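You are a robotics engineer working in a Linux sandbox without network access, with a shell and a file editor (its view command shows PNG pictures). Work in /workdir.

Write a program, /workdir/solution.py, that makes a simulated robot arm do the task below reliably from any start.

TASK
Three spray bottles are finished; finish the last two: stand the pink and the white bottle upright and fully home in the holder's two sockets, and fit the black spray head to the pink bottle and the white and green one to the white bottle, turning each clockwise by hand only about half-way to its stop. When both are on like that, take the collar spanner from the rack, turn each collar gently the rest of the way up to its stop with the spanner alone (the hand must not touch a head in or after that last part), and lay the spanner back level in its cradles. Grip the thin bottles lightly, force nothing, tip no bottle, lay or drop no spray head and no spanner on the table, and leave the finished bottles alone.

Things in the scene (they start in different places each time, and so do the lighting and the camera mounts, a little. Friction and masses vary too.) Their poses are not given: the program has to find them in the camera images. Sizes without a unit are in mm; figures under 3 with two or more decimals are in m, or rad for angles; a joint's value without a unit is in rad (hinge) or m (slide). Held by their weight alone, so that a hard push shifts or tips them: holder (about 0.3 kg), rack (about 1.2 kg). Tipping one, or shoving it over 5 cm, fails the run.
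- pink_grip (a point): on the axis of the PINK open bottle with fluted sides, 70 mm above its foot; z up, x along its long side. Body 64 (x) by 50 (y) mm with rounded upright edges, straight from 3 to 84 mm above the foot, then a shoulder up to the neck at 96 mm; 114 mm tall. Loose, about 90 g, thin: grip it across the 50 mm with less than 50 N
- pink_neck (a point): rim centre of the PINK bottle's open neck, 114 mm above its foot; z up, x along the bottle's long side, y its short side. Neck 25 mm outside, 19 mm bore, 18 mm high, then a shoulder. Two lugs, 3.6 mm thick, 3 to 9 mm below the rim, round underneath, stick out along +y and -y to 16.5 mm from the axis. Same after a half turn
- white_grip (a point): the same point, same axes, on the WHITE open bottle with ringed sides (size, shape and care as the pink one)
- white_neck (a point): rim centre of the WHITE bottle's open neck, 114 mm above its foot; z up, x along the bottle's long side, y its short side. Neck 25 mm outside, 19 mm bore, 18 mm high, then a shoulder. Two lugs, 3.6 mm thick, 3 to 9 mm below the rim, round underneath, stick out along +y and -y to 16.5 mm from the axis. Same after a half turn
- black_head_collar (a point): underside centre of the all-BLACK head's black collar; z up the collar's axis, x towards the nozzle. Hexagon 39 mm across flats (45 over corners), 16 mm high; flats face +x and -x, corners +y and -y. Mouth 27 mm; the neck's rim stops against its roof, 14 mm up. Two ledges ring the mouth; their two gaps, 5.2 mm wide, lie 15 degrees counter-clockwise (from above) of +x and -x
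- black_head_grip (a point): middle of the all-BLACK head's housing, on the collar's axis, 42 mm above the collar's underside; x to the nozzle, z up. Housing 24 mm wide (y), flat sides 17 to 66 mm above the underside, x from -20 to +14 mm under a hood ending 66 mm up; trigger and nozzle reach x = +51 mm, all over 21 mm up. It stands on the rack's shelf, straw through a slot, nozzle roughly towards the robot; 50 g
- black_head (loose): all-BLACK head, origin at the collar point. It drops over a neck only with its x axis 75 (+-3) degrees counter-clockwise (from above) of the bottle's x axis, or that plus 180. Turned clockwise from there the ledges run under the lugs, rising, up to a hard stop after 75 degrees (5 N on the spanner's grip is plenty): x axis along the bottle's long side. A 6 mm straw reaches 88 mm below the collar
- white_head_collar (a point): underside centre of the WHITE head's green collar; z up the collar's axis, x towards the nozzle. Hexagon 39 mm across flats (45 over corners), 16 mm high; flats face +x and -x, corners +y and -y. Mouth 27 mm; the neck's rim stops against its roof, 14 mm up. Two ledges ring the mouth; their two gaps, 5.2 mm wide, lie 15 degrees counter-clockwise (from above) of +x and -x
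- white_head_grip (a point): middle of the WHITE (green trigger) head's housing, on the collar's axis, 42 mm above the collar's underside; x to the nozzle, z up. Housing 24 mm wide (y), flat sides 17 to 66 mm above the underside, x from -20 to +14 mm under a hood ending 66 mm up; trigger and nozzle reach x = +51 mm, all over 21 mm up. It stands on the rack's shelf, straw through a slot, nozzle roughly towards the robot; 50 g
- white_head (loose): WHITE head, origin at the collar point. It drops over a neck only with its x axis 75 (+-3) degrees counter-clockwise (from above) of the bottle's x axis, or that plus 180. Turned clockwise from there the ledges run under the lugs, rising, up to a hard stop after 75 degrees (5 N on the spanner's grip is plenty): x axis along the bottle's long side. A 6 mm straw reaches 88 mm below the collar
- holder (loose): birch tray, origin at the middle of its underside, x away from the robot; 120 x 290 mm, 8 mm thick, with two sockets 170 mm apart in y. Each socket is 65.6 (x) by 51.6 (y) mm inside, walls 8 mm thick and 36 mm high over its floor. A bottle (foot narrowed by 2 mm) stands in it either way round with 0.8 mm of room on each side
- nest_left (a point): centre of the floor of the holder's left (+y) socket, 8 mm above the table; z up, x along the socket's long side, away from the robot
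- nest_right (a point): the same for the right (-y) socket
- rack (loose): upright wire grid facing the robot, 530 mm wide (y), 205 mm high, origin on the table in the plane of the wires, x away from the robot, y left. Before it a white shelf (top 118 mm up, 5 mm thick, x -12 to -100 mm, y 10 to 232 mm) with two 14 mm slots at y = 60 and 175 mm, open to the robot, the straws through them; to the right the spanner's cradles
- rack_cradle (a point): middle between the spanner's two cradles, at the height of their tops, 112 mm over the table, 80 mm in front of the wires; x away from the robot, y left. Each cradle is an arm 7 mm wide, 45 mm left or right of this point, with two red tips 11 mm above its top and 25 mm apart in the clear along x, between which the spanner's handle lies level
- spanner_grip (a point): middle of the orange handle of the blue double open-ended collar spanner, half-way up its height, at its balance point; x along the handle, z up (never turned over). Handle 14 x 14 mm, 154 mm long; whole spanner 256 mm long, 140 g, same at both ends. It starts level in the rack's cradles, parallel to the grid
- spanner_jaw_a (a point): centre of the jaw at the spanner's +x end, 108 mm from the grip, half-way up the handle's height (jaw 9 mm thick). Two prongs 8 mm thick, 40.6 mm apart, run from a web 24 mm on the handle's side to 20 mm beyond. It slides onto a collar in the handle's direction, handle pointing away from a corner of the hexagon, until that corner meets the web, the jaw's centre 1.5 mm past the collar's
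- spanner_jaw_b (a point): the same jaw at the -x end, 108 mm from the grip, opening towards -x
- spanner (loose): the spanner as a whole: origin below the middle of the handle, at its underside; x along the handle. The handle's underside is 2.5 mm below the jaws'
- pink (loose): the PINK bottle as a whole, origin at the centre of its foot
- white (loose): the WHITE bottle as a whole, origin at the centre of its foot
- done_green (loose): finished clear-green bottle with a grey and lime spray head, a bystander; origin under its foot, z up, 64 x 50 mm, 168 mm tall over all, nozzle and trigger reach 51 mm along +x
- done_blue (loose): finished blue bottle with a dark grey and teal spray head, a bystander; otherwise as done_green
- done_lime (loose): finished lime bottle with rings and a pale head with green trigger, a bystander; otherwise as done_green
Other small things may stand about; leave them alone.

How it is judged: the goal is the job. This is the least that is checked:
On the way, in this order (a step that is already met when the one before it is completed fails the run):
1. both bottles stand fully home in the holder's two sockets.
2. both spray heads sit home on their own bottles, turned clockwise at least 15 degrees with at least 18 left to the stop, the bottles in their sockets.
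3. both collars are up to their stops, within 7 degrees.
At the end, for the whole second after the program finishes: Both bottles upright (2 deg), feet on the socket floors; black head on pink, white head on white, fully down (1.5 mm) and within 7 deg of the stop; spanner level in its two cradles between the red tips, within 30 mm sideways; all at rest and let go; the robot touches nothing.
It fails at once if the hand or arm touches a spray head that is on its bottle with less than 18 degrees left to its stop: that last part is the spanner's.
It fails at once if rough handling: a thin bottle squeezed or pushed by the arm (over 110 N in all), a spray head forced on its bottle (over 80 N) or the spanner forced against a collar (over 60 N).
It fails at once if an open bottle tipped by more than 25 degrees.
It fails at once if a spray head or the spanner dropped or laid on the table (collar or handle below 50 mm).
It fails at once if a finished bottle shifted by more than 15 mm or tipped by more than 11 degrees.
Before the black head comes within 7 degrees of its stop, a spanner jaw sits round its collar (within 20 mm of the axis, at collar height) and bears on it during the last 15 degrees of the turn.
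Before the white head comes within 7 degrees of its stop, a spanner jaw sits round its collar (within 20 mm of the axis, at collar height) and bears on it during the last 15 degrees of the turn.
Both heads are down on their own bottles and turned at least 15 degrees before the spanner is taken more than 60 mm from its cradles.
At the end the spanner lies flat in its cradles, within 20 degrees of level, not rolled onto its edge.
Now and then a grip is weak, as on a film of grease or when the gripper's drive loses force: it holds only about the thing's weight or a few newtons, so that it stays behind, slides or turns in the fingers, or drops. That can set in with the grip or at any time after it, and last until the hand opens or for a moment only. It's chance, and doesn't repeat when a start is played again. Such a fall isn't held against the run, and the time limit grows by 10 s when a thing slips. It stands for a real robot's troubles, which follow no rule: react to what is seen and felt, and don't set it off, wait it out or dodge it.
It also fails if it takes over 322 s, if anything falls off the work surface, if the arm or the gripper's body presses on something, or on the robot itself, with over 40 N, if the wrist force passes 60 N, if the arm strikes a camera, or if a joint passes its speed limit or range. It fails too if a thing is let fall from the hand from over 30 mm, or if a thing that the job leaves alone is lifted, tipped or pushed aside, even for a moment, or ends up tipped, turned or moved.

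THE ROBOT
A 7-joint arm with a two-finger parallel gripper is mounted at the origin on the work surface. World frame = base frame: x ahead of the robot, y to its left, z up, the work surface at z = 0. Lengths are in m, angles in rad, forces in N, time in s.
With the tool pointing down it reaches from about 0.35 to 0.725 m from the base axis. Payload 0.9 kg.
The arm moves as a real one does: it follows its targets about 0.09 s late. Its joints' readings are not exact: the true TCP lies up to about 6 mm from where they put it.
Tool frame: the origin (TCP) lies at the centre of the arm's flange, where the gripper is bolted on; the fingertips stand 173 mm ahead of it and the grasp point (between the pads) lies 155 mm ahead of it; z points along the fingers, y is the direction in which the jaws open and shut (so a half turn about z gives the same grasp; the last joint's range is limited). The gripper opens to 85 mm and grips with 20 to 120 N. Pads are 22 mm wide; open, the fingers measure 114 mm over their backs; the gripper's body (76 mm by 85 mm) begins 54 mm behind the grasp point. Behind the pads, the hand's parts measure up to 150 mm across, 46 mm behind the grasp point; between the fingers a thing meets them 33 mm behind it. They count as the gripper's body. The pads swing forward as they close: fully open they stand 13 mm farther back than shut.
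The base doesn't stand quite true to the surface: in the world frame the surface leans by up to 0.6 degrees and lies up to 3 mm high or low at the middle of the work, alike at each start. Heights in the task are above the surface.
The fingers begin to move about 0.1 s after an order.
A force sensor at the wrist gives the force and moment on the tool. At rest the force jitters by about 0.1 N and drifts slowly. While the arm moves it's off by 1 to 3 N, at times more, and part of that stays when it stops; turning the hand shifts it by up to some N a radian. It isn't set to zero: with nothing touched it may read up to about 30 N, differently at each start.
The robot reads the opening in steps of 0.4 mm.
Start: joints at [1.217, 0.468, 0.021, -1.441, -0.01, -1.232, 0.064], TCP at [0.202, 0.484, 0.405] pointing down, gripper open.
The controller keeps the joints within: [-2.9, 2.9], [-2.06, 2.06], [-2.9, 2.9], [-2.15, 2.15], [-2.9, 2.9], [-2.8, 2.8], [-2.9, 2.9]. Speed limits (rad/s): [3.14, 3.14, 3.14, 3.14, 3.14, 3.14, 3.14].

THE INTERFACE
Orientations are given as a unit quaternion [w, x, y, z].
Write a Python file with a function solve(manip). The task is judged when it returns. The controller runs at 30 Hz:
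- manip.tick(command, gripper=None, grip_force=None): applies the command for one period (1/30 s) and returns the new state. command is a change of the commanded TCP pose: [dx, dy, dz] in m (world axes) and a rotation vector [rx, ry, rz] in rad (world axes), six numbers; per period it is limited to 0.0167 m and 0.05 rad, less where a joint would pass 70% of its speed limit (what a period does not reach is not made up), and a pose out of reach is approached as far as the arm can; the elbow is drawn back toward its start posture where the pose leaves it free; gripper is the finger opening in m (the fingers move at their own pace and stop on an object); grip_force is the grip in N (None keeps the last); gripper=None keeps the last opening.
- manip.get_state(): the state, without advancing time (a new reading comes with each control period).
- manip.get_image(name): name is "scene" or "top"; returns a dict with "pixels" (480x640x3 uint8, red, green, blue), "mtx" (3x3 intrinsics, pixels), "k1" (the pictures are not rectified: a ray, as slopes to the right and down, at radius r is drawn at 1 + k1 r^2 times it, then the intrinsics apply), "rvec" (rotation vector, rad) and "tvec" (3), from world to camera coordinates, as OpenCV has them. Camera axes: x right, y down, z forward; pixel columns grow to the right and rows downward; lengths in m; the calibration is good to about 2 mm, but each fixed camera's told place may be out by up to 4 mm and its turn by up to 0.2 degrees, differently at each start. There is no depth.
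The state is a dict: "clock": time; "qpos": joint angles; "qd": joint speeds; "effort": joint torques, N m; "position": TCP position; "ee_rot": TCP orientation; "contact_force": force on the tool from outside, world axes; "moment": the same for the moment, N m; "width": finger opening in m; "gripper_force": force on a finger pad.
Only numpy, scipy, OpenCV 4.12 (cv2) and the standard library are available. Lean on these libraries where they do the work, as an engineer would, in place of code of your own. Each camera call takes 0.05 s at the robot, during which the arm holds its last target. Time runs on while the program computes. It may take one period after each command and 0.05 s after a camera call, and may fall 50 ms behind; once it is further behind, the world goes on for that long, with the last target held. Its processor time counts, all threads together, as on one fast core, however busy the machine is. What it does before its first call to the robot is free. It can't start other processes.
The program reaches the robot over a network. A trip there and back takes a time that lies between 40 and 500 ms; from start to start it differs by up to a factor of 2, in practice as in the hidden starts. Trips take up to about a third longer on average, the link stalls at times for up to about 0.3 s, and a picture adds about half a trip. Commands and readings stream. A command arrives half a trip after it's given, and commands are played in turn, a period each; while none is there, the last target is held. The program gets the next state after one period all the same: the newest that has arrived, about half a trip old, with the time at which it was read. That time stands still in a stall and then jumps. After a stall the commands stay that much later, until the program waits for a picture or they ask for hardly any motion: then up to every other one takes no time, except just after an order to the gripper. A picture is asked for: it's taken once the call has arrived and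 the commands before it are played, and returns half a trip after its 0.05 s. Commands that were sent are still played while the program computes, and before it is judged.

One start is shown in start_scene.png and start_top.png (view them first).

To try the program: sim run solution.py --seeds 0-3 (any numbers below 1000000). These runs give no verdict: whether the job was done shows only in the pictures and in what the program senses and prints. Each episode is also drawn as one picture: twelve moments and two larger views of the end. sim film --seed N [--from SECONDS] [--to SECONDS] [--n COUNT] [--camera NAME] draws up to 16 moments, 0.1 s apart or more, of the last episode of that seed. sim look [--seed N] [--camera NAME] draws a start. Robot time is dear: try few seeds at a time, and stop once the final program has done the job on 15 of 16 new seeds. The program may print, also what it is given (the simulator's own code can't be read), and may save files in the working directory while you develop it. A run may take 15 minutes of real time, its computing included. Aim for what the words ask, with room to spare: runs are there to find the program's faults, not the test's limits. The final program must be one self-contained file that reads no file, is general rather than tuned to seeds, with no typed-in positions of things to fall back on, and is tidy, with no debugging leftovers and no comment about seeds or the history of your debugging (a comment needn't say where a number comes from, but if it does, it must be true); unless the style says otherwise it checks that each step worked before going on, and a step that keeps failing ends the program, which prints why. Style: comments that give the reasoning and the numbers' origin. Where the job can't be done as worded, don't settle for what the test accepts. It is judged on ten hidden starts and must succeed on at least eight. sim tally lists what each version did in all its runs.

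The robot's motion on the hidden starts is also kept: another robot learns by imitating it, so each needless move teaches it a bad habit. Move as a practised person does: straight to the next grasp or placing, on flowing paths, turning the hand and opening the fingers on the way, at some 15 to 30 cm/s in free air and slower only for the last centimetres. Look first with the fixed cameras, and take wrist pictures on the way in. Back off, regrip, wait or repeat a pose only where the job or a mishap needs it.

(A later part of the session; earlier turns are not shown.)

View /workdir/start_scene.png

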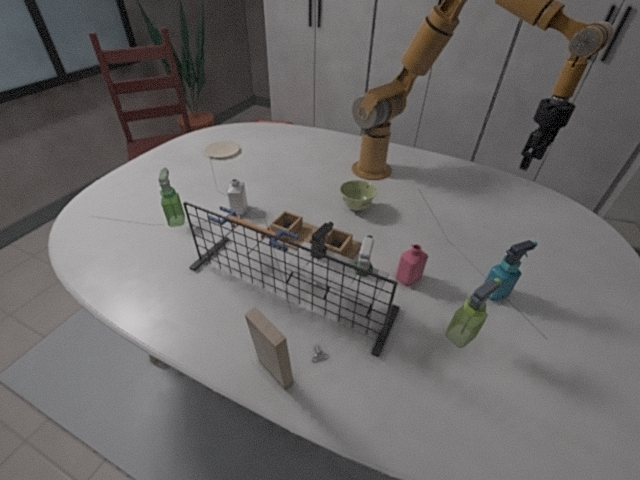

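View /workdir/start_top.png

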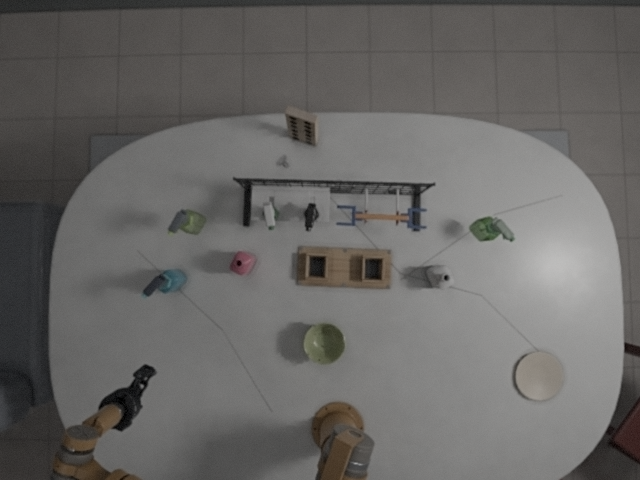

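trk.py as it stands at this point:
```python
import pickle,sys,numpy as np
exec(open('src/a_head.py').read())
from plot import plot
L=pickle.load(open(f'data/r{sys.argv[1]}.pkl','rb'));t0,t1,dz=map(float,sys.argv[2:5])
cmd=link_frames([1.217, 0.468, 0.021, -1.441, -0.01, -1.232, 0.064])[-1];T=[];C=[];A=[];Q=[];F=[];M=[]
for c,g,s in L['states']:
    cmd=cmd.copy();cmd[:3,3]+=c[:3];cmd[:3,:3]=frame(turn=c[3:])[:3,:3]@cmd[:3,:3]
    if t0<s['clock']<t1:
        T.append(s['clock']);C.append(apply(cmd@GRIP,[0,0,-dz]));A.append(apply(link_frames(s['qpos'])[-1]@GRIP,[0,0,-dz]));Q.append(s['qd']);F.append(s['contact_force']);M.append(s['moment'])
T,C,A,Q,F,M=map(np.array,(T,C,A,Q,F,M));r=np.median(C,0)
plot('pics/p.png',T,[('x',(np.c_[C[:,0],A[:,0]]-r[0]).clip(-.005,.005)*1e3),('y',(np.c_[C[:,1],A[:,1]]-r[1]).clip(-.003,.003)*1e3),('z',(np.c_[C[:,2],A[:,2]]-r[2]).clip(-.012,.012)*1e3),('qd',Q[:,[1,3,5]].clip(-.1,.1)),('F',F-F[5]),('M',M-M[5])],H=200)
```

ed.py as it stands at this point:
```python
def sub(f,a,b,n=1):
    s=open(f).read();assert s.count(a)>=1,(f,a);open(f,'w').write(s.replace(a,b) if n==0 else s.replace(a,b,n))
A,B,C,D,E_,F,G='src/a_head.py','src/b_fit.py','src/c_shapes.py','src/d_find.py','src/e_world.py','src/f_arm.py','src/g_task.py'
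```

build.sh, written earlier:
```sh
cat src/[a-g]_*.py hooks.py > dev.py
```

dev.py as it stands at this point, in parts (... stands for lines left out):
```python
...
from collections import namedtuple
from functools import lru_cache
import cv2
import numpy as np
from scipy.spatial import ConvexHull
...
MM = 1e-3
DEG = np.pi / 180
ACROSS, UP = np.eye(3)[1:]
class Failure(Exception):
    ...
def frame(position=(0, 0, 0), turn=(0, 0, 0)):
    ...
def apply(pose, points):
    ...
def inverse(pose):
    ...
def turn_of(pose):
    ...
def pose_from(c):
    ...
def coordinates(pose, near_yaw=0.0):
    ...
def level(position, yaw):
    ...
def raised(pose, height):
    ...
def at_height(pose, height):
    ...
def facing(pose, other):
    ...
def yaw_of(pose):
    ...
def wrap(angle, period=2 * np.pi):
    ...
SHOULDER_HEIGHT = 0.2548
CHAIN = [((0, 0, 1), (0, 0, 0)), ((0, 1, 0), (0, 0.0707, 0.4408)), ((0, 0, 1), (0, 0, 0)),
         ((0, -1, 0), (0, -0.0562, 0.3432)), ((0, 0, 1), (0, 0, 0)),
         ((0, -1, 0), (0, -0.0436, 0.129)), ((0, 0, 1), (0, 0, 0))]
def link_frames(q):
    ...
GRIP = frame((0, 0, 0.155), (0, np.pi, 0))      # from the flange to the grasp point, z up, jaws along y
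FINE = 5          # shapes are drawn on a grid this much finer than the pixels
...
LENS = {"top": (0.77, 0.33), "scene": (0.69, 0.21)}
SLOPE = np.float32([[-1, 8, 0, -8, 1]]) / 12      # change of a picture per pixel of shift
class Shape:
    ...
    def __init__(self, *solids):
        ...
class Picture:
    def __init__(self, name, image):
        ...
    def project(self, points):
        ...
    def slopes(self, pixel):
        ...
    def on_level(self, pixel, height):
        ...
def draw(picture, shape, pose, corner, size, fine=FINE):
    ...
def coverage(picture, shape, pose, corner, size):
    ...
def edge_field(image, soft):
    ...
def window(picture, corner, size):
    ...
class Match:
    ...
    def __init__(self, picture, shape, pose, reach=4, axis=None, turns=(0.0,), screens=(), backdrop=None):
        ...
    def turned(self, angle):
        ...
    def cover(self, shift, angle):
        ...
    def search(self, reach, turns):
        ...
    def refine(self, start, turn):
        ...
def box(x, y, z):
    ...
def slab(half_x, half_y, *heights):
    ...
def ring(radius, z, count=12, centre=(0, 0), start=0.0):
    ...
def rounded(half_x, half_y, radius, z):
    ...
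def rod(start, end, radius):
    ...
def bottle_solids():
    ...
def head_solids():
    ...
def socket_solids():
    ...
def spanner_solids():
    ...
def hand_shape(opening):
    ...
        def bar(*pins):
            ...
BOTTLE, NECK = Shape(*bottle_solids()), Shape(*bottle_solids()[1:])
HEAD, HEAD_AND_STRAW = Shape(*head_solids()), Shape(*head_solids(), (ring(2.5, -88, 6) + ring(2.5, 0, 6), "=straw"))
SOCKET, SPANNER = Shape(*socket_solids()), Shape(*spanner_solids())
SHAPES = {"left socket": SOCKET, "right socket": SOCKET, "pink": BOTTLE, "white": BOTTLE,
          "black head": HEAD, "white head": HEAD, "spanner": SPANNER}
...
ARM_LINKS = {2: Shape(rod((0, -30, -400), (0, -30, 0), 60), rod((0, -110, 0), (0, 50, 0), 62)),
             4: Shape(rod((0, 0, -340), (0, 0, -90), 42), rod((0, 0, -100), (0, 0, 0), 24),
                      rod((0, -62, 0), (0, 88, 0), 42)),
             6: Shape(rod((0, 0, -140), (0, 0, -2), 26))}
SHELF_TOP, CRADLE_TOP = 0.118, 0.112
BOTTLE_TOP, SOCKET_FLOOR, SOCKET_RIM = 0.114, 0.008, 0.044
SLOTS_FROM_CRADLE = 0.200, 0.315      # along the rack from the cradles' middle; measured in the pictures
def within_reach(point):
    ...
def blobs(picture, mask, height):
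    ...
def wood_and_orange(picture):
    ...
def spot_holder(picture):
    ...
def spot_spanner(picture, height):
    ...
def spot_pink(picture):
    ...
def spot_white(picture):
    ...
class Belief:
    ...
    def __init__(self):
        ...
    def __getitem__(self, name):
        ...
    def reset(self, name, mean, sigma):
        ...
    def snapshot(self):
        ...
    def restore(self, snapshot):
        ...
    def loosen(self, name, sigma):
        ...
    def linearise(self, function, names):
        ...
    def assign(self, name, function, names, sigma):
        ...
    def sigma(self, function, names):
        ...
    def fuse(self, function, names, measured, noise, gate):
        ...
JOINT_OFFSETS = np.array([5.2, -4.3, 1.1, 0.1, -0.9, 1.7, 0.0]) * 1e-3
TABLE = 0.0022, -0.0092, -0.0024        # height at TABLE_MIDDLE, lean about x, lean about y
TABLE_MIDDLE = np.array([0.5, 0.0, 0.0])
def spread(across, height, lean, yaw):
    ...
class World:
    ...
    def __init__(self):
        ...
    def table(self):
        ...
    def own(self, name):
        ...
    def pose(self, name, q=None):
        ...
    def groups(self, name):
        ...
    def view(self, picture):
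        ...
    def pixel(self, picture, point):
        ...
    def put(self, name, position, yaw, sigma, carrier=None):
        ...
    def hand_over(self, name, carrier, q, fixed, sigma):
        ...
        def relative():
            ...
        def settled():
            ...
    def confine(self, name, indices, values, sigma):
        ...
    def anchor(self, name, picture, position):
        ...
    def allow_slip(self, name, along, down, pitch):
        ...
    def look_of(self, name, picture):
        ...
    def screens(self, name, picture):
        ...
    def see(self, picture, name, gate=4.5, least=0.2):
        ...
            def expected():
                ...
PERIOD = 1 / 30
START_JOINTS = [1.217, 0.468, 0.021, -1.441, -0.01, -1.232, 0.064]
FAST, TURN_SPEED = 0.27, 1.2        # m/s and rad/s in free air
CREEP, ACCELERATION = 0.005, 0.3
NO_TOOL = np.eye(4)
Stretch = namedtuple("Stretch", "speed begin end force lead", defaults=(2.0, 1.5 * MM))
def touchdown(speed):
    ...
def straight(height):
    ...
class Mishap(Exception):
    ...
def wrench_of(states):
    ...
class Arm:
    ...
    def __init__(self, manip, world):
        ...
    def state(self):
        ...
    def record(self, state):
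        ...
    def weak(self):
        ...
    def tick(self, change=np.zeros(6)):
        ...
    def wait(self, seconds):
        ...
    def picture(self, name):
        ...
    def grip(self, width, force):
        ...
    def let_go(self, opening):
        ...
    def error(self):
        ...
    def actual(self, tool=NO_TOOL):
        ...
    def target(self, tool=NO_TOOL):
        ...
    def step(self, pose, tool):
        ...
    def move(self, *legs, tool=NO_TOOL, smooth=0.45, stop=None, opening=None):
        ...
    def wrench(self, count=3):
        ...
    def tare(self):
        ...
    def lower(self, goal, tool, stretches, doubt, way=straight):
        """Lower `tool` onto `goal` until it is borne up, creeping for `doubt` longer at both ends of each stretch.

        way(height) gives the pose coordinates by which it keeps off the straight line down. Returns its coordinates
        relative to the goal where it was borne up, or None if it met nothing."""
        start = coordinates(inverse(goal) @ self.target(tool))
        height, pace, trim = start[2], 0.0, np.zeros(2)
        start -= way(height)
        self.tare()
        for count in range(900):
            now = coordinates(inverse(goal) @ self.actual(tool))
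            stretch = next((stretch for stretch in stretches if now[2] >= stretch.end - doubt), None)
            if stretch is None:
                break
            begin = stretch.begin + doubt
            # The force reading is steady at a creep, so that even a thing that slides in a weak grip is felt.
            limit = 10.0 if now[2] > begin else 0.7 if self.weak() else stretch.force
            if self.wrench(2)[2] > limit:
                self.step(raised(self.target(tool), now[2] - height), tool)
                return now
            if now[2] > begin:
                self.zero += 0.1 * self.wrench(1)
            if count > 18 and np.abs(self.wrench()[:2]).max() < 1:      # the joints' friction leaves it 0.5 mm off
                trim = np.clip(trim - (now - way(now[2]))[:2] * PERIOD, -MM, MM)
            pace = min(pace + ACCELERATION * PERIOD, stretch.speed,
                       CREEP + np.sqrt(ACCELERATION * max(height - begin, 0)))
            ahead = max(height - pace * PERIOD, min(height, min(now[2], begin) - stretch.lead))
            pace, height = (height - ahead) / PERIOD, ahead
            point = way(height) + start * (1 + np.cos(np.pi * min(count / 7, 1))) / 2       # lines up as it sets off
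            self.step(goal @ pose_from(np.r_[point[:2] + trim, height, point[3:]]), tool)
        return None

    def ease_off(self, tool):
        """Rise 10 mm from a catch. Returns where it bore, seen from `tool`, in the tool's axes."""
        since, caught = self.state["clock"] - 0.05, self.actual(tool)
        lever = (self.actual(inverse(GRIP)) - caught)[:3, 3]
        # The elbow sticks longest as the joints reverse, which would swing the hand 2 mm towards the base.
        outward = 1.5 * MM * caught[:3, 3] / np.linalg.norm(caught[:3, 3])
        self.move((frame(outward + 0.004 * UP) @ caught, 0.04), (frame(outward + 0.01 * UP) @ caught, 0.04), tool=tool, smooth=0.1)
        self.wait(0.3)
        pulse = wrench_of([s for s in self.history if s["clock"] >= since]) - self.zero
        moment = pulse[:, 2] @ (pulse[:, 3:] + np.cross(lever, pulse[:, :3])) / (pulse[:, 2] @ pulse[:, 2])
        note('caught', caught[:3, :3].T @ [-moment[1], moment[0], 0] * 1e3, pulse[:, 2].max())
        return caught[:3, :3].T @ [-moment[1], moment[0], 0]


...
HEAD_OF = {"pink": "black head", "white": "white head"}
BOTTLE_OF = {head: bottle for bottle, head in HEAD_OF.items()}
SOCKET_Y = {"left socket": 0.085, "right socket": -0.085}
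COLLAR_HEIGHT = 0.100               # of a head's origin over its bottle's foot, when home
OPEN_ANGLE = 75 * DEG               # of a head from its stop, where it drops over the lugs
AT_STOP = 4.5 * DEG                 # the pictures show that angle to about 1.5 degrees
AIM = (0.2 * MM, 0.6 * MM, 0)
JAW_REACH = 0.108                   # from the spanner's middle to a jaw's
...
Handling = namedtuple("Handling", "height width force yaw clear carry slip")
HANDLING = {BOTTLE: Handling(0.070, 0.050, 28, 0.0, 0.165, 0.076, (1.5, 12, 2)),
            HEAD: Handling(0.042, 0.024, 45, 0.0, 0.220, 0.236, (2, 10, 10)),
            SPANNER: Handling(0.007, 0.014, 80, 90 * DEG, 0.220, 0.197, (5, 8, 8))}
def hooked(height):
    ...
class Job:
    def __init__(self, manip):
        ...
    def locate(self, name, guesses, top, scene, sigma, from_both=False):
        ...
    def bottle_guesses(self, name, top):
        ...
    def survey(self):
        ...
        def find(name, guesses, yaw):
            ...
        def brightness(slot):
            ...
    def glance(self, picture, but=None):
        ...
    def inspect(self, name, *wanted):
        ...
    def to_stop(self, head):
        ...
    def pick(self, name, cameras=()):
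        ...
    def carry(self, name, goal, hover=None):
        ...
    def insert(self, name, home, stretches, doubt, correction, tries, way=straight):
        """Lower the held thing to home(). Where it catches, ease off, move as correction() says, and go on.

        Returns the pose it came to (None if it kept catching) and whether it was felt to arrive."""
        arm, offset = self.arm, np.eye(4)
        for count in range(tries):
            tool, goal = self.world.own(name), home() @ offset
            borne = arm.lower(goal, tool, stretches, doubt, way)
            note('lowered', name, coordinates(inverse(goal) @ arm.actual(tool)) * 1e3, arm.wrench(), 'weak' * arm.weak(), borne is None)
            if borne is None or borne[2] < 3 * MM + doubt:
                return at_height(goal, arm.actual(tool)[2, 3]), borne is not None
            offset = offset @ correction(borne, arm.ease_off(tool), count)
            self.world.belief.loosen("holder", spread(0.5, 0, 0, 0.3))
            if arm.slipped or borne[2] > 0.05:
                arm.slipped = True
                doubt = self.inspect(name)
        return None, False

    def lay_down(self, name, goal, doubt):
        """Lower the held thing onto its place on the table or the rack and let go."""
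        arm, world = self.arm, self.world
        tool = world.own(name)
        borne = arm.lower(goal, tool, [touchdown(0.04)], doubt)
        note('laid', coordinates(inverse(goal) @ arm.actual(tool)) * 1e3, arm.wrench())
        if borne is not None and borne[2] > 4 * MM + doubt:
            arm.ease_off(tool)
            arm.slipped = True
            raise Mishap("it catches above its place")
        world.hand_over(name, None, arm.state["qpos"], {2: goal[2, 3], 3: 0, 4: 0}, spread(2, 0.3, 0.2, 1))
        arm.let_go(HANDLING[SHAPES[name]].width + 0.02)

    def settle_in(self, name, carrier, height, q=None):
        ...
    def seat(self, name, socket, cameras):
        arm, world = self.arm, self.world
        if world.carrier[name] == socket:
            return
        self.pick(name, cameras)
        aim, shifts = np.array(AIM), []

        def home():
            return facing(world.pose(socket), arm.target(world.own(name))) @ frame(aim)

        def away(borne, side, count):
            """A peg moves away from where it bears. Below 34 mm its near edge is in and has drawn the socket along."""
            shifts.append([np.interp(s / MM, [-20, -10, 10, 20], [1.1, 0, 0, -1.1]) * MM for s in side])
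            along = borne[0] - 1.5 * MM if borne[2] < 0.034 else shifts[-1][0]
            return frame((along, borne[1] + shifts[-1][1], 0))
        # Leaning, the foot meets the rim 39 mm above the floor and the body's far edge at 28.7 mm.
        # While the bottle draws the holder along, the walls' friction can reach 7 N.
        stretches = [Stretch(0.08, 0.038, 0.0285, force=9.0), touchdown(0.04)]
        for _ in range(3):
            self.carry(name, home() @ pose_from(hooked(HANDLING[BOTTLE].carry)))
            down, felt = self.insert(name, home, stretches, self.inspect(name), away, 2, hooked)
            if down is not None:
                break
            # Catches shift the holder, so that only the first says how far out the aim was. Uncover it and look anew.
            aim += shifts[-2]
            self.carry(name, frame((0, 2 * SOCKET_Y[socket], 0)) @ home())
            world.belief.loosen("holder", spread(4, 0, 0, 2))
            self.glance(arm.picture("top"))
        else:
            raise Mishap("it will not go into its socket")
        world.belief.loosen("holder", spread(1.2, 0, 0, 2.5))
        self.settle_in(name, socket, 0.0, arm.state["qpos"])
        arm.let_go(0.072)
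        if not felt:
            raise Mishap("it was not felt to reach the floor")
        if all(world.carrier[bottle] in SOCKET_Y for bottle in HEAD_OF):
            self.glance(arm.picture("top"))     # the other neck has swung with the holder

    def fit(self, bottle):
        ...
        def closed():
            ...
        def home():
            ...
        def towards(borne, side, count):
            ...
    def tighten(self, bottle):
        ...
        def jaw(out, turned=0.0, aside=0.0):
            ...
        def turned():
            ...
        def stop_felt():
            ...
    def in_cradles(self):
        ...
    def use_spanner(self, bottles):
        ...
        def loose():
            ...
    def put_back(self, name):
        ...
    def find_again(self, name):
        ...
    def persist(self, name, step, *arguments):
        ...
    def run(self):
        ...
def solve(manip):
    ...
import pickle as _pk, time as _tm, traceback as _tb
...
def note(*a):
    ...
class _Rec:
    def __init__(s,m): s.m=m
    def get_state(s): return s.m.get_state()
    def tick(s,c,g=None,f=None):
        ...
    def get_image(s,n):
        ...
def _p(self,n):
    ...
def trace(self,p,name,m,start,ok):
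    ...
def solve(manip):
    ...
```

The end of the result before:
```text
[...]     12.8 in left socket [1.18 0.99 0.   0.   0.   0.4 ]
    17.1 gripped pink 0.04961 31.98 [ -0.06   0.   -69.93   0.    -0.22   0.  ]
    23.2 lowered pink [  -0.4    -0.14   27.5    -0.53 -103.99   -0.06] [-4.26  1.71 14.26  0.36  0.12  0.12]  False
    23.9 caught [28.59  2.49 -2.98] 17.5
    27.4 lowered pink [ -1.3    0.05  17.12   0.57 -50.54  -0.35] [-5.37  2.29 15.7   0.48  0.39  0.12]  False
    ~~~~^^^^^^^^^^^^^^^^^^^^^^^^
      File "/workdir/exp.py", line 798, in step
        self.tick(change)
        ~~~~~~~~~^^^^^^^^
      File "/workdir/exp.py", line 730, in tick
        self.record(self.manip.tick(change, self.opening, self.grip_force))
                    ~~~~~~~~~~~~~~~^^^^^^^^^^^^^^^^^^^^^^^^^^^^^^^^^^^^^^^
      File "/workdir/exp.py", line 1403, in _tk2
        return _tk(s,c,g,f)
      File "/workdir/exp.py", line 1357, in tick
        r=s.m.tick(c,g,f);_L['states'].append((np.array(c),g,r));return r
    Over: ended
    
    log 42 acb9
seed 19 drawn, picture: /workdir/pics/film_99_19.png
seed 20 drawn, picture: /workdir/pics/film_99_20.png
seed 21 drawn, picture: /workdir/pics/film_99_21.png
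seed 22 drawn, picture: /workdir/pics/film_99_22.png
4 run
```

```bash
cd /workdir && export OMP_NUM_THREADS=1; python3 trk.py 42 20.3 28 .066; python3 show.py t 41 7 14; python3 show.py t 42 16 21
```

View /workdir/pics/p.png

View /workdir/pics/film_99_20.png

```text
11.1 top   hand       1 q0.84 d1.5 [0.51 0.31] [0.04 0.04]
11.2 top   left socket 1 q0.63 d0.2 [-0.16 -0.31] [0.03 0.05]
11.2 top   right socket 1 q0.67 d1.4 [-0.27  0.38] [0.02 0.04]
11.2 scene hand       1 q0.69 d0.4 [-0.08 -0.08] [0.01 0.02]
11.2 scene left socket 1 q0.61 d0.9 [0.18 0.1 ] [0.04 0.04]
11.2 scene right socket 1 q0.70 d1.8 [0.01 0.38] [0.03 0.03]
11.3 top   pink       1 q0.41 d2.6 [ -0.62   3.18 -42.41] [0.07 0.07 0.39]
11.4 top   pink       1 q0.40 d4.1 [-0.46  2.41 -3.14] [0.07 0.07 0.41]
11.4 scene pink       0 q0.11 d-1.0 [0. 0.] [0.09 0.08 0.55]
17.1 top   hand       1 q0.57 d1.4 [0.5  0.06] [0.06 0.07]
17.1 top   right socket 1 q0.70 d1.2 [ 0.03 -0.87] [0.02 0.03]
17.1 top   white      1 q0.39 d0.5 [-0.07 -0.14] [0.05 0.04]
19.4 scene hand       1 q0.72 d0.6 [ 0.09 -0.09] [0.01 0.02]
19.5 scene right socket 0 q0.40 d-1.0 [0. 0.] [0.05 0.06]
19.5 scene white      1 q0.31 d0.7 [-0.22 -0.01] [0.07 0.07]
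19.6 scene pink       1 q0.60 d0.6 [-0.17 -0.05  0.84] [0.04 0.06 0.27]
```

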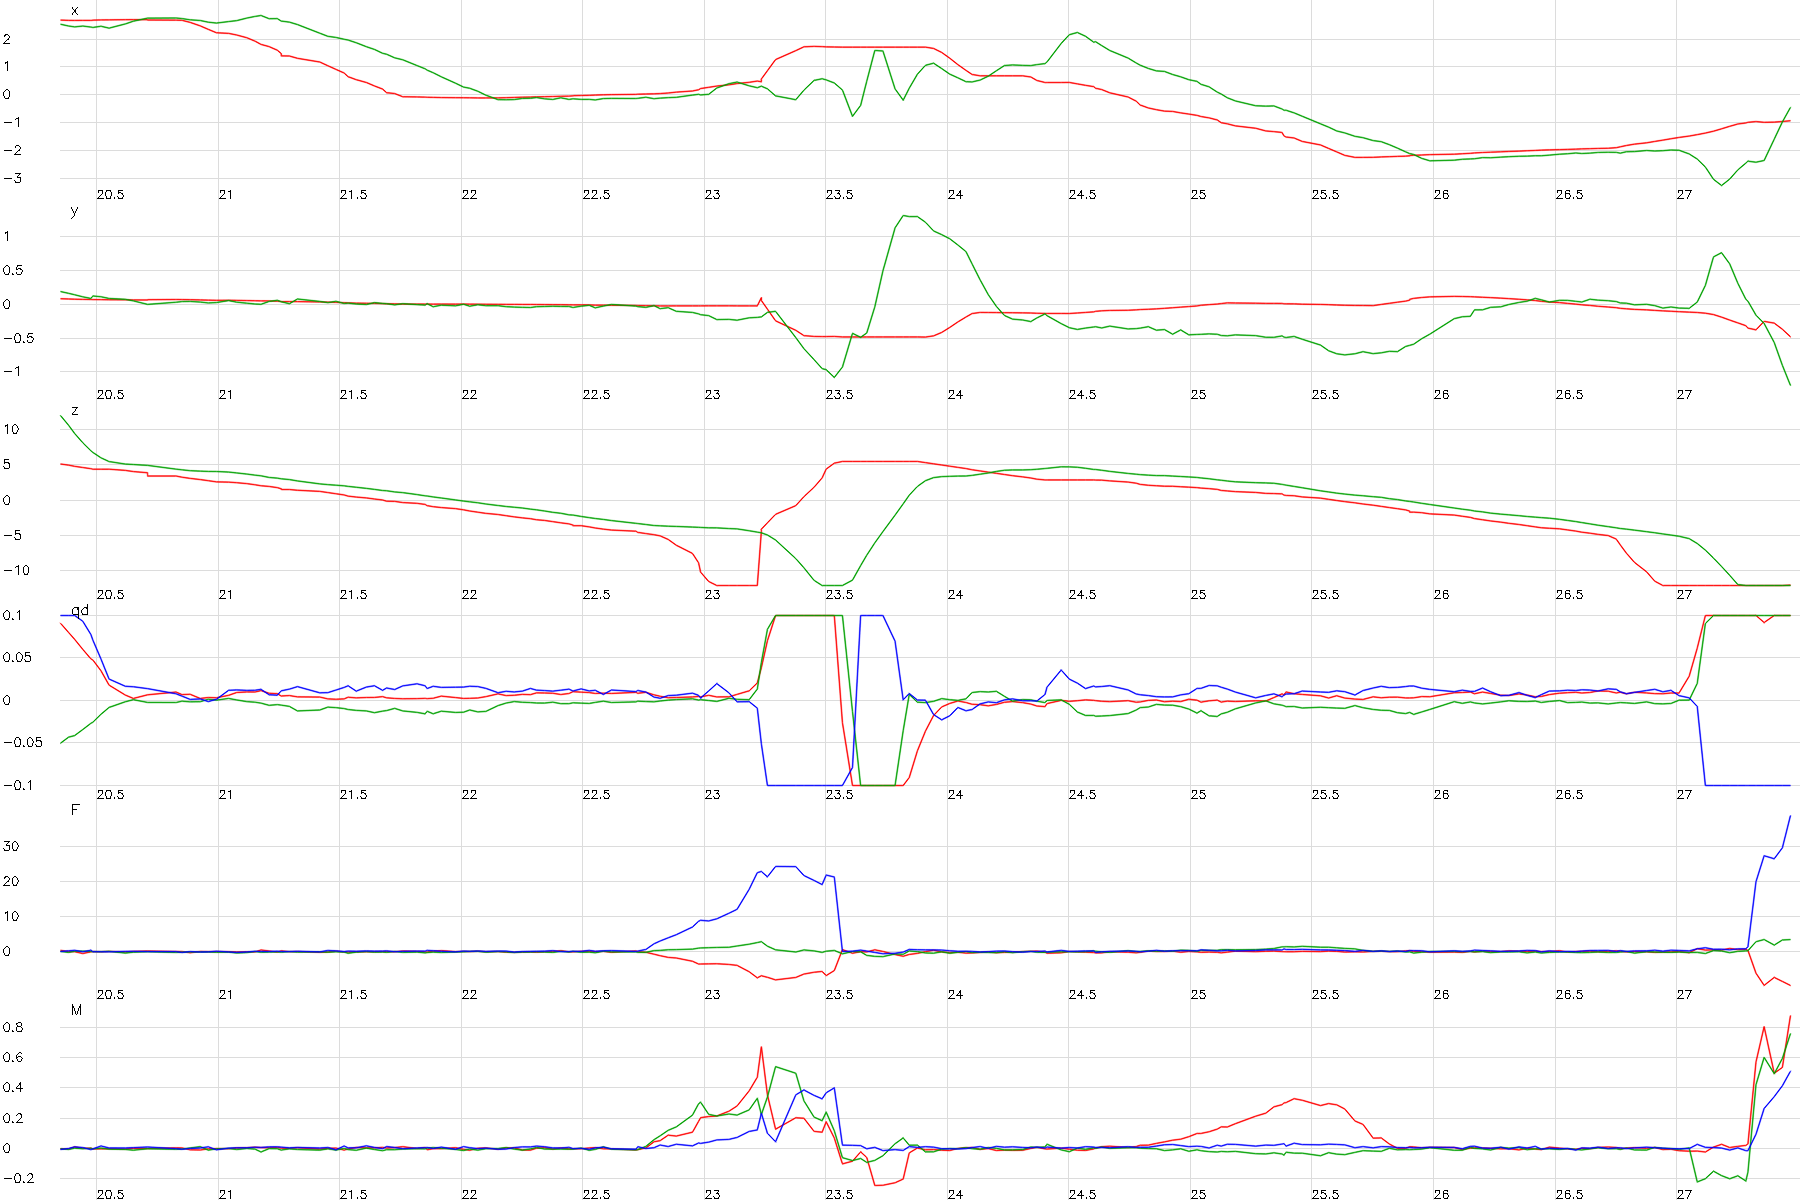

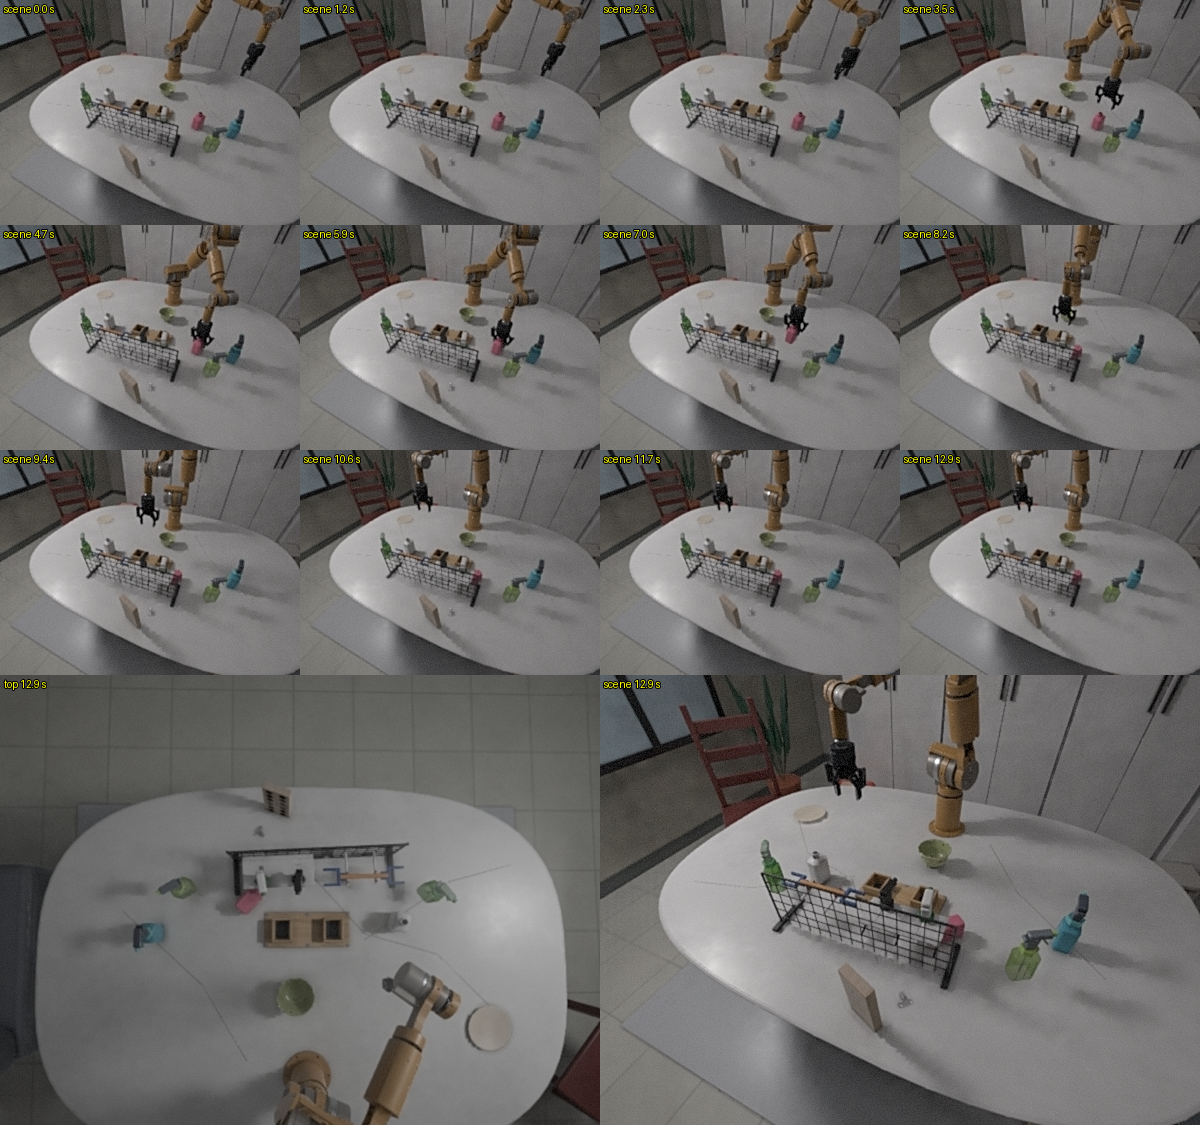

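```bash
cd /workdir && export OMP_NUM_THREADS=1 && python3 - <<'E'
from ed import *
sub(F,'''            stretch = next((stretch for stretch in stretches if now[2] >= stretch.end - doubt), None)
''','''            longer = doubt + (5 * MM if self.wrench(2)[2] > 1.5 else 0)     # never speed up against a force
            stretch = next((stretch for stretch in stretches if now[2] >= stretch.end - longer), None)
''')
sub(F,'''            pace = min(pace + ACCELERATION * PERIOD, stretch.speed,
                       CREEP + np.sqrt(ACCELERATION * max(height - begin, 0)))
''','''            speed = min(stretch.speed, 0.01) if doubt and stretch is stretches[-1] else stretch.speed
            pace = min(pace + ACCELERATION * PERIOD, speed, CREEP + np.sqrt(ACCELERATION * max(height - begin, 0)))
''')
sub(F,'''until it is borne up, creeping for `doubt` longer at both ends of each stretch.
''','''until it is borne up. If its height is in doubt by some mm, it creeps that much
        longer at both ends of each stretch and takes the last one slowly.
''')
sub(F,'''        note('caught',''','''        self.slipped |= pulse[:, 2].max() > 0.6 * self.grip_force       # enough to push it up between the pads
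        note('caught',''')
sub(G,'Stretch(0.08, 0.038, 0.0285, force=9.0)','Stretch(0.08, 0.038, 0.0277, force=9.0)')
sub(G,'borne = arm.lower(goal, tool, [touchdown(0.04)], doubt)','borne = arm.lower(goal, tool, [Stretch(0.08, 0.015, 0.015), touchdown(0.04)] if doubt else [touchdown(0.04)], doubt)')
sub(G,'''            if arm.slipped or borne[2] > 0.05:
                arm.slipped = True
                doubt = self.inspect(name)
''','''            arm.slipped |= borne[2] > 0.05
            doubt = self.inspect(name) if arm.slipped else max(doubt, 0.7 * MM)
''')
E
sh build.sh; sed -i "s/^PLAN=.*/PLAN={'acb9':[('spanner',6.0)],'4e17':[('spanner',1.7)],'bbda':[('pink',0.25),('white',2.6),('spanner',4.0)],'1ba1':[('spanner',17.5)]}/" inject.py; cat dev.py inject.py > exp.py; sim run exp.py --seeds 22-25
```

```text
seed 22: ran (114.7 s, 3.44 s of it while the program computed)
  peaks (forces smoothed over 0.04 s; joint_speed as a share of its limit): {'wrist_N': 20.26, 'joint_speed': 0.49}
  printed:
    5.6 gripped white 0.04998 29.03 [  0.27   0.   -68.39   0.    -1.8    0.  ]
    12.8 lowered white [ 0.93  0.37  0.23  0.25 -1.26  0.41] [ 0.91  0.36  2.67  0.04 -0.22  0.01]  False
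    12.8 in left socket [1.13 0.97 0.   0.   0.   0.41]
    17.1 gripped pink 0.04961 31.92 [ -0.11   0.   -69.98   0.    -0.11   0.  ]
    24.7 lowered pink [ 0.56  0.4  -0.01 -0.69 -0.74  0.78] [ 0.79 -0.8   2.84 -0.25 -0.16 -0.01]  False
    24.7 in right socket [0.76 1.   0.   0.   0.   0.78]
    28.4 gripped white head 0.0235 45.53 [   -0.28     0.     -42.18     0.      -0.34 -3141.59]
    31.2 SLIP white head True 10.36 0.5206 [  -0.31   -0.    -41.88    0.      0.28 -180.  ]
    39.2 lowered white head [ 0.03  0.    0.07  0.05 -0.78 -0.47] [-0.35  0.02  1.05  0.    0.04  0.01] weak False
    40.8 turned [ 0.15 -0.04  0.08 -0.07  0.23 -0.14]
    40.8 in white [   -1.21    -0.41   100.       0.       0.   -2450.06]
    43.9 gripped black head 0.0235 44.43 [    0.13     0.     -39.88     0.       2.67 -3141.59]
    47.2 SLIP black head True 11.01 1.292 [  -0.22   -0.    -39.39    0.      0.79 -180.  ]
    55.6 lowered black head [ 0.06  0.05  0.25  0.18 -0.79 -0.57] [-0.27  0.24  1.26  0.01  0.06 -0.01] weak False
    57.2 turned [ 0.28  0.5   1.43 -0.07  0.21 -0.14]
    57.2 in pink [   -1.09    -0.04   100.       0.       0.   -2463.63]
    60.6 gripped spanner 0.01268 78.37 [ 0.13  0.   -7.13  0.   -0.9   0.  ]
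    64.3 standoff [ 75.49  -0.79  12.03   0.02  -0.31 -12.6 ] [37.8, 36.9]
    66.7 INJECT
    67.3 MISHAP spanner: it has slipped out of the fingers
    72.1 FOUND spanner [ 401.7  -221.8     1.03    0.      0.    938.35]
    76.1 gripped spanner 0.01306 77.63 [ -0.2    0.   -19.9    0.     0.36   0.  ]
    79.8 SLIP spanner False 77.79 42.49 [ -0.86   0.    -0.6   -0.   -10.4   -0.  ]
    79.8 standoff [ 78.36  -0.69  50.69  -0.04 181.91  -4.63] [36.0, 37.0]
    85.9 stop False 18.46 [ 0.57  1.21  0.52  0.14  0.09 -0.03] 
    91.5 standoff [ 37.22   5.49  12.57   0.06  -2.76 -74.49] [14.0, 36.8]
    95.5 stop True 7.981 [ 1.1   0.22 -0.41  0.08 -0.1   0.11] 
    101.3 standoff [72.35  2.72 12.13  0.14  3.09 18.64] [14.2, 1.9]
    104.8 stop True 8.275 [ 0.31 -0.2  -0.91 -0.05  0.04  0.11] 
    111.5 laid [-0.06  0.14  0.39  0.59  0.48 -0.43] [-0.31  0.21  3.15  0.1   0.06  0.01]
    113.1 end 0.4424 [1.4, 2.4] [ 5.14 -4.37  0.99  0.21 -0.86  1.72  0.01] [ 2.1  -8.98 -1.94]
    done
      WEAK at 29.48 14.6 of 45.5
      WEAK at 44.17 13.7 of 44.4
      WEAK at 67.12 0.0 of 77.9
    log 47 acb9
seed 23: ran (178.62 s, 4.66 s of it while the program computed)
  peaks (forces smoothed over 0.04 s; joint_speed as a share of its limit): {'wrist_N': 23.2, 'joint_speed': 0.51}
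  printed:
    5.6 gripped pink 0.05036 28.55 [  0.59   0.   -69.04   0.    -1.42   0.  ]
    11.9 lowered pink [   0.21    0.5    27.93    0.89 -106.46   -0.58] [-2.92  0.56  9.41 -0.03  0.17 -0.16]  False
    12.6 caught [ 28.79 -13.69  -3.06] 12.09
    19.6 lowered pink [-0.72  0.2   0.1   1.01  0.24 -0.77] [ 0.08  1.5   3.03  0.24  0.01 -0.02]  False
    19.6 in left socket [-1.85  1.69  0.    0.    0.   -0.77]
    24.1 gripped white 0.05036 29.84 [  0.55   0.   -69.78   0.    -0.04   0.  ]
    28.9 lowered white [   2.13   -0.11   34.21   -0.29 -108.51   -0.49] [ 1.04  0.23  9.12  0.29 -0.23  0.02]  False
    29.6 caught [-24.43  25.07   2.67] 10.86
    33.2 lowered white [  -0.87    0.06   27.99   -0.27 -104.34   -0.02] [-3.05  0.95  9.81  0.19  0.21  0.19]  False
    33.8 caught [26.75 -2.62 -2.8 ] 17.28
    34.6 SLIP white True 28.8 1.757 [  2.42  -0.01 -69.85   0.    -0.76   0.  ]
    40.9 lowered white [  -0.17   -0.37   32.4    -0.61 -105.08   -0.6 ] [-2.88  0.53  9.64 -0.05  0.14 -0.01]  False
    41.5 caught [ 27.74 -11.41  -2.93] 13.77
    44.1 lowered white [  -0.75   -0.26   31.74   -0.46 -104.8    -0.7 ] [-3.75 -0.04 10.58  0.07  0.27  0.03]  False
    44.7 caught [28.02 11.89 -2.94] 13.15
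    51.0 lowered white [  -0.65   -0.39   31.42   -0.59 -104.85   -0.81] [-3.04 -0.87 10.22 -0.12  0.18  0.01]  False
    51.6 caught [24.62 10.42 -2.57] 14.55
    55.1 lowered white [  -0.68   -0.24   27.46   -0.5  -104.7    -0.48] [-2.97  0.57  9.21  0.13  0.23  0.19]  False
    55.8 caught [26.94  6.4  -2.82] 14.72
    57.5 MISHAP white: it will not go into its socket
    62.0 laid [ 0.21  0.07 -0.1  -0.13  0.35 -0.43] [-0.07  0.96  3.47  0.14  0.07 -0.01]
    67.9 FOUND white [ 531.86 -358.41    0.67    0.06    0.03 -216.67]
    72.7 gripped white 0.05036 29.78 [  0.18   0.   -69.45   0.    -0.97   0.  ]
    77.7 lowered white [   2.38   -0.05   34.73   -0.02 -107.6    -0.63] [ 0.41  0.43  9.78  0.31 -0.1  -0.01]  False
    78.3 caught [-23.47  23.34   2.55] 11.14
    80.8 lowered white [  -0.1    -1.03   32.41   -0.71 -106.36   -1.94] [-2.65  0.79  9.71  0.15  0.06 -0.03]  False
    81.4 caught [28.04  3.09 -2.99] 12.54
    87.5 lowered white [   0.01   -0.4    32.63   -0.63 -105.55   -0.69] [-2.71 -0.69  9.86 -0.23  0.15 -0.  ]  False
    88.1 caught [23.08 -2.86 -2.45] 13.34
    91.7 lowered white [  -0.55   -0.13   28.2    -0.3  -104.9    -0.15] [-3.17  0.74  9.78  0.22  0.2   0.2 ]  False
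    92.3 caught [26.87  8.36 -2.82] 13.41
    99.8 lowered white [  -0.44   -0.65   27.95   -0.55 -105.36   -0.5 ] [-3.08  0.   10.02 -0.09  0.22  0.16]  False
    100.5 caught [27.82  1.57 -2.94] 16
    107.2 lowered white [-0.54  0.    0.16 -0.18 -0.18 -0.37] [ 0.76 -0.56  3.34 -0.05 -0.11 -0.03]  False
    107.2 in right socket [-2.32 -1.17  0.    0.    0.   -0.37]
    111.0 gripped white head 0.0235 45.61 [   -0.08     0.     -41.78     0.       0.39 -3141.59]
    113.8 SLIP white head True 49.78 5.11 [   0.14   -0.01  -45.74    0.      1.17 -180.  ]
    122.0 lowered white head [-0.01  0.1   0.47  0.46 -0.63 -0.48] [-1.08  0.72  3.68  0.11  0.22 -0.  ]  False
    123.7 turned [-0.31 -0.74  7.78  0.06  0.07  0.27]
    123.7 in white [   -0.02    -0.6    100.       0.       0.   -2470.9 ]
    127.2 gripped black head 0.0235 44.96 [    0.15     0.     -40.99     0.       1.56 -3141.59]
    134.1 lowered black head [-0.52  0.62  0.59  1.24  0.26 -0.47] [-0.43  0.26  3.7   0.07  0.09 -0.  ]  False
    135.7 turned [ 0.95 -1.02  6.11  0.04 -0.18  0.26]
    135.7 in pink [   -0.12    -0.59   100.       0.       0.   -2446.05]
    139.2 gripped spanner 0.01268 79 [ 0.07  0.   -6.9   0.   -0.84  0.  ]
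    140.9 INJECT
    141.5 MISHAP spanner: it has slipped out of the fingers
    146.4 FOUND spanner [ 385.3  -238.34   -1.05    0.      0.   1064.54]
    150.6 gripped spanner 0.01156 80.68 [ -0.01   0.   -22.17   0.     0.05   0.  ]
    153.8 standoff [74.92  0.11 13.67  0.04  5.97  0.38] [37.3, 37.0]
    158.2 stop True 8.015 [-0.37  0.06 -0.1   0.05  0.04  0.11] 
    163.9 standoff [45.2   0.1  13.32 -0.09  3.06 -1.95] [37.5, -3.4]
    168.1 stop True 8.674 [-0.    0.7   1.38 -0.04  0.01  0.11] 
    175.3 laid [ 0.33  0.03 -0.78  0.76  0.38 -1.81] [-0.35  0.62  2.35  0.19  0.04 -0.  ]
    177.0 end 0.4923 [-3.3, 0.4] [ 4.83 -4.48  0.91  0.42 -1.09  1.81  0.02] [ 2.5  -8.92 -2.15]
    done
      WEAK at 112.41 10.5 of 45.7
      firm at 112.52 49.5 of 49.5
    log 48 4e17
seed 24: ran (14.98 s, 1.66 s of it while the program computed)
  peaks (forces smoothed over 0.04 s; joint_speed as a share of its limit): {'wrist_N': 34.44, 'joint_speed': 0.3}
  printed:
    6.2 gripped white 0.04961 29.21 [  0.83   0.   -68.29   0.    -1.53   0.  ]
    8.7 INJECT
    9.6 lowered white [   2.32    0.04   41.13    0.06 -104.67    0.09] [-3.36 -0.44 16.22  0.46  0.41  0.11]  False
    10.2 caught [ 0.2  31.45 -0.02] 34.07
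    11.2 MISHAP white: it is not seen in the fingers
    13.5 MISHAP white, being put back: it is not seen in the fingers
    stopped: white: there is no safe place to let go of it
    log 45 bbda
seed 25: ran (113.87 s, 3.5 s of it while the program computed)
  peaks (forces smoothed over 0.04 s; joint_speed as a share of its limit): {'wrist_N': 20.75, 'joint_speed': 0.53}
  printed:
    6.0 REGRIP 0.04961 19.48
    8.8 gripped white 0.04961 30.3 [  0.58   0.   -70.04   0.    -0.39   0.  ]
    16.9 lowered white [ 0.81  0.27  0.06  0.34 -0.73 -0.74] [ 0.28 -0.09  3.1  -0.01 -0.03 -0.  ]  False
    16.9 in left socket [ 1.01  0.87  0.    0.    0.   -0.74]
    21.2 gripped pink 0.04998 30.23 [  0.03   0.   -69.79   0.    -0.2    0.  ]
    30.3 lowered pink [-0.47 -0.04 -3.21 -0.03  0.88 -0.67] [ 0.37  0.94  1.57  0.15 -0.07 -0.02]  True
    30.3 in right socket [-0.27  0.56  0.    0.    0.   -0.67]
    30.5 MISHAP pink: it was not felt to reach the floor
    35.4 FOUND pink [ 478.5  -115.34    7.23   -0.06    0.   -128.08]
    35.4 in right socket [  0.48   0.37   0.     0.     0.   -92.63]
    38.4 gripped white head 0.0235 46.07 [   -0.44     0.     -42.19     0.      -0.36 -3141.59]
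    45.8 lowered white head [-0.32  0.59  0.61  1.2  -0.14 -0.4 ] [ 0.15  0.28  3.36  0.07 -0.01 -0.01]  False
    47.4 turned [ 0.14  0.71 10.36  0.13 -0.04  0.06]
    47.4 in white [   -0.48    -0.52   100.       0.       0.   -2423.72]
    50.7 gripped black head 0.0235 45.68 [   -0.11     0.     -40.96     0.       1.53 -3141.59]
    58.5 lowered black head [ 0.01  0.05  0.9   0.27 -0.76 -0.41] [-0.78  0.57  4.43  0.13  0.17  0.  ]  False
    60.2 turned [-0.13  0.12  7.35  0.04  0.04  0.05]
    60.2 in pink [   -0.28    -0.57   100.       0.       0.   -2440.61]
    63.7 gripped spanner 0.01268 78.92 [ 0.12  0.   -6.99  0.   -1.02  0.  ]
    67.6 SLIP spanner True 23.95 4.211 [-1.94 -0.   -5.4   0.    0.87  0.  ]
    67.6 MISHAP spanner: the grip on it is too weak to work with
    71.4 SLIP spanner True 23.95 3.328 [ 0.39 -0.   -4.38  0.    0.32  0.  ]
    75.5 laid [-0.06 -0.15  2.05 -0.53  0.89 -0.53] [0.04 0.25 1.53 0.04 0.05 0.01]
    81.1 FOUND spanner [ 641.91 -158.81  112.99    0.     -0.   1587.14]
    81.2 INJECT
    84.8 gripped spanner 0.01231 79.21 [-0.04  0.   -6.51  0.   -0.84  0.  ]
    88.8 standoff [74.99  0.26 11.75 -0.05 -2.33 -0.15] [37.6, 36.5]
    93.2 stop True 6.849 [ 0.17 -0.25  0.01 -0.02 -0.02  0.1 ] 
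    99.1 standoff [48.36  6.5  12.17 -0.02  0.67 37.45] [1.2, 36.6]
    103.3 stop True 8.36 [ 0.53  0.28  0.05 -0.05 -0.09  0.11] 
    110.5 laid [-0.1  -0.02  1.18 -0.56  0.58 -0.37] [-1.32  1.03  6.6   0.17  0.23  0.  ]
    112.3 end 0.4924 [1.1, 1.1] [ 5.1  -4.2   1.03 -0.03 -0.96  1.61  0.01] [ 1.98 -9.35 -2.74]
    done
      WEAK at 63.97 39.0 of 78.9
    log 46 1ba1
seed 22 drawn, picture: /workdir/pics/film_103_22.png
seed 23 drawn, picture: /workdir/pics/film_103_23.png
seed 24 drawn, picture: /workdir/pics/film_103_24.png
seed 25 drawn, picture: /workdir/pics/film_103_25.png
4 run
```

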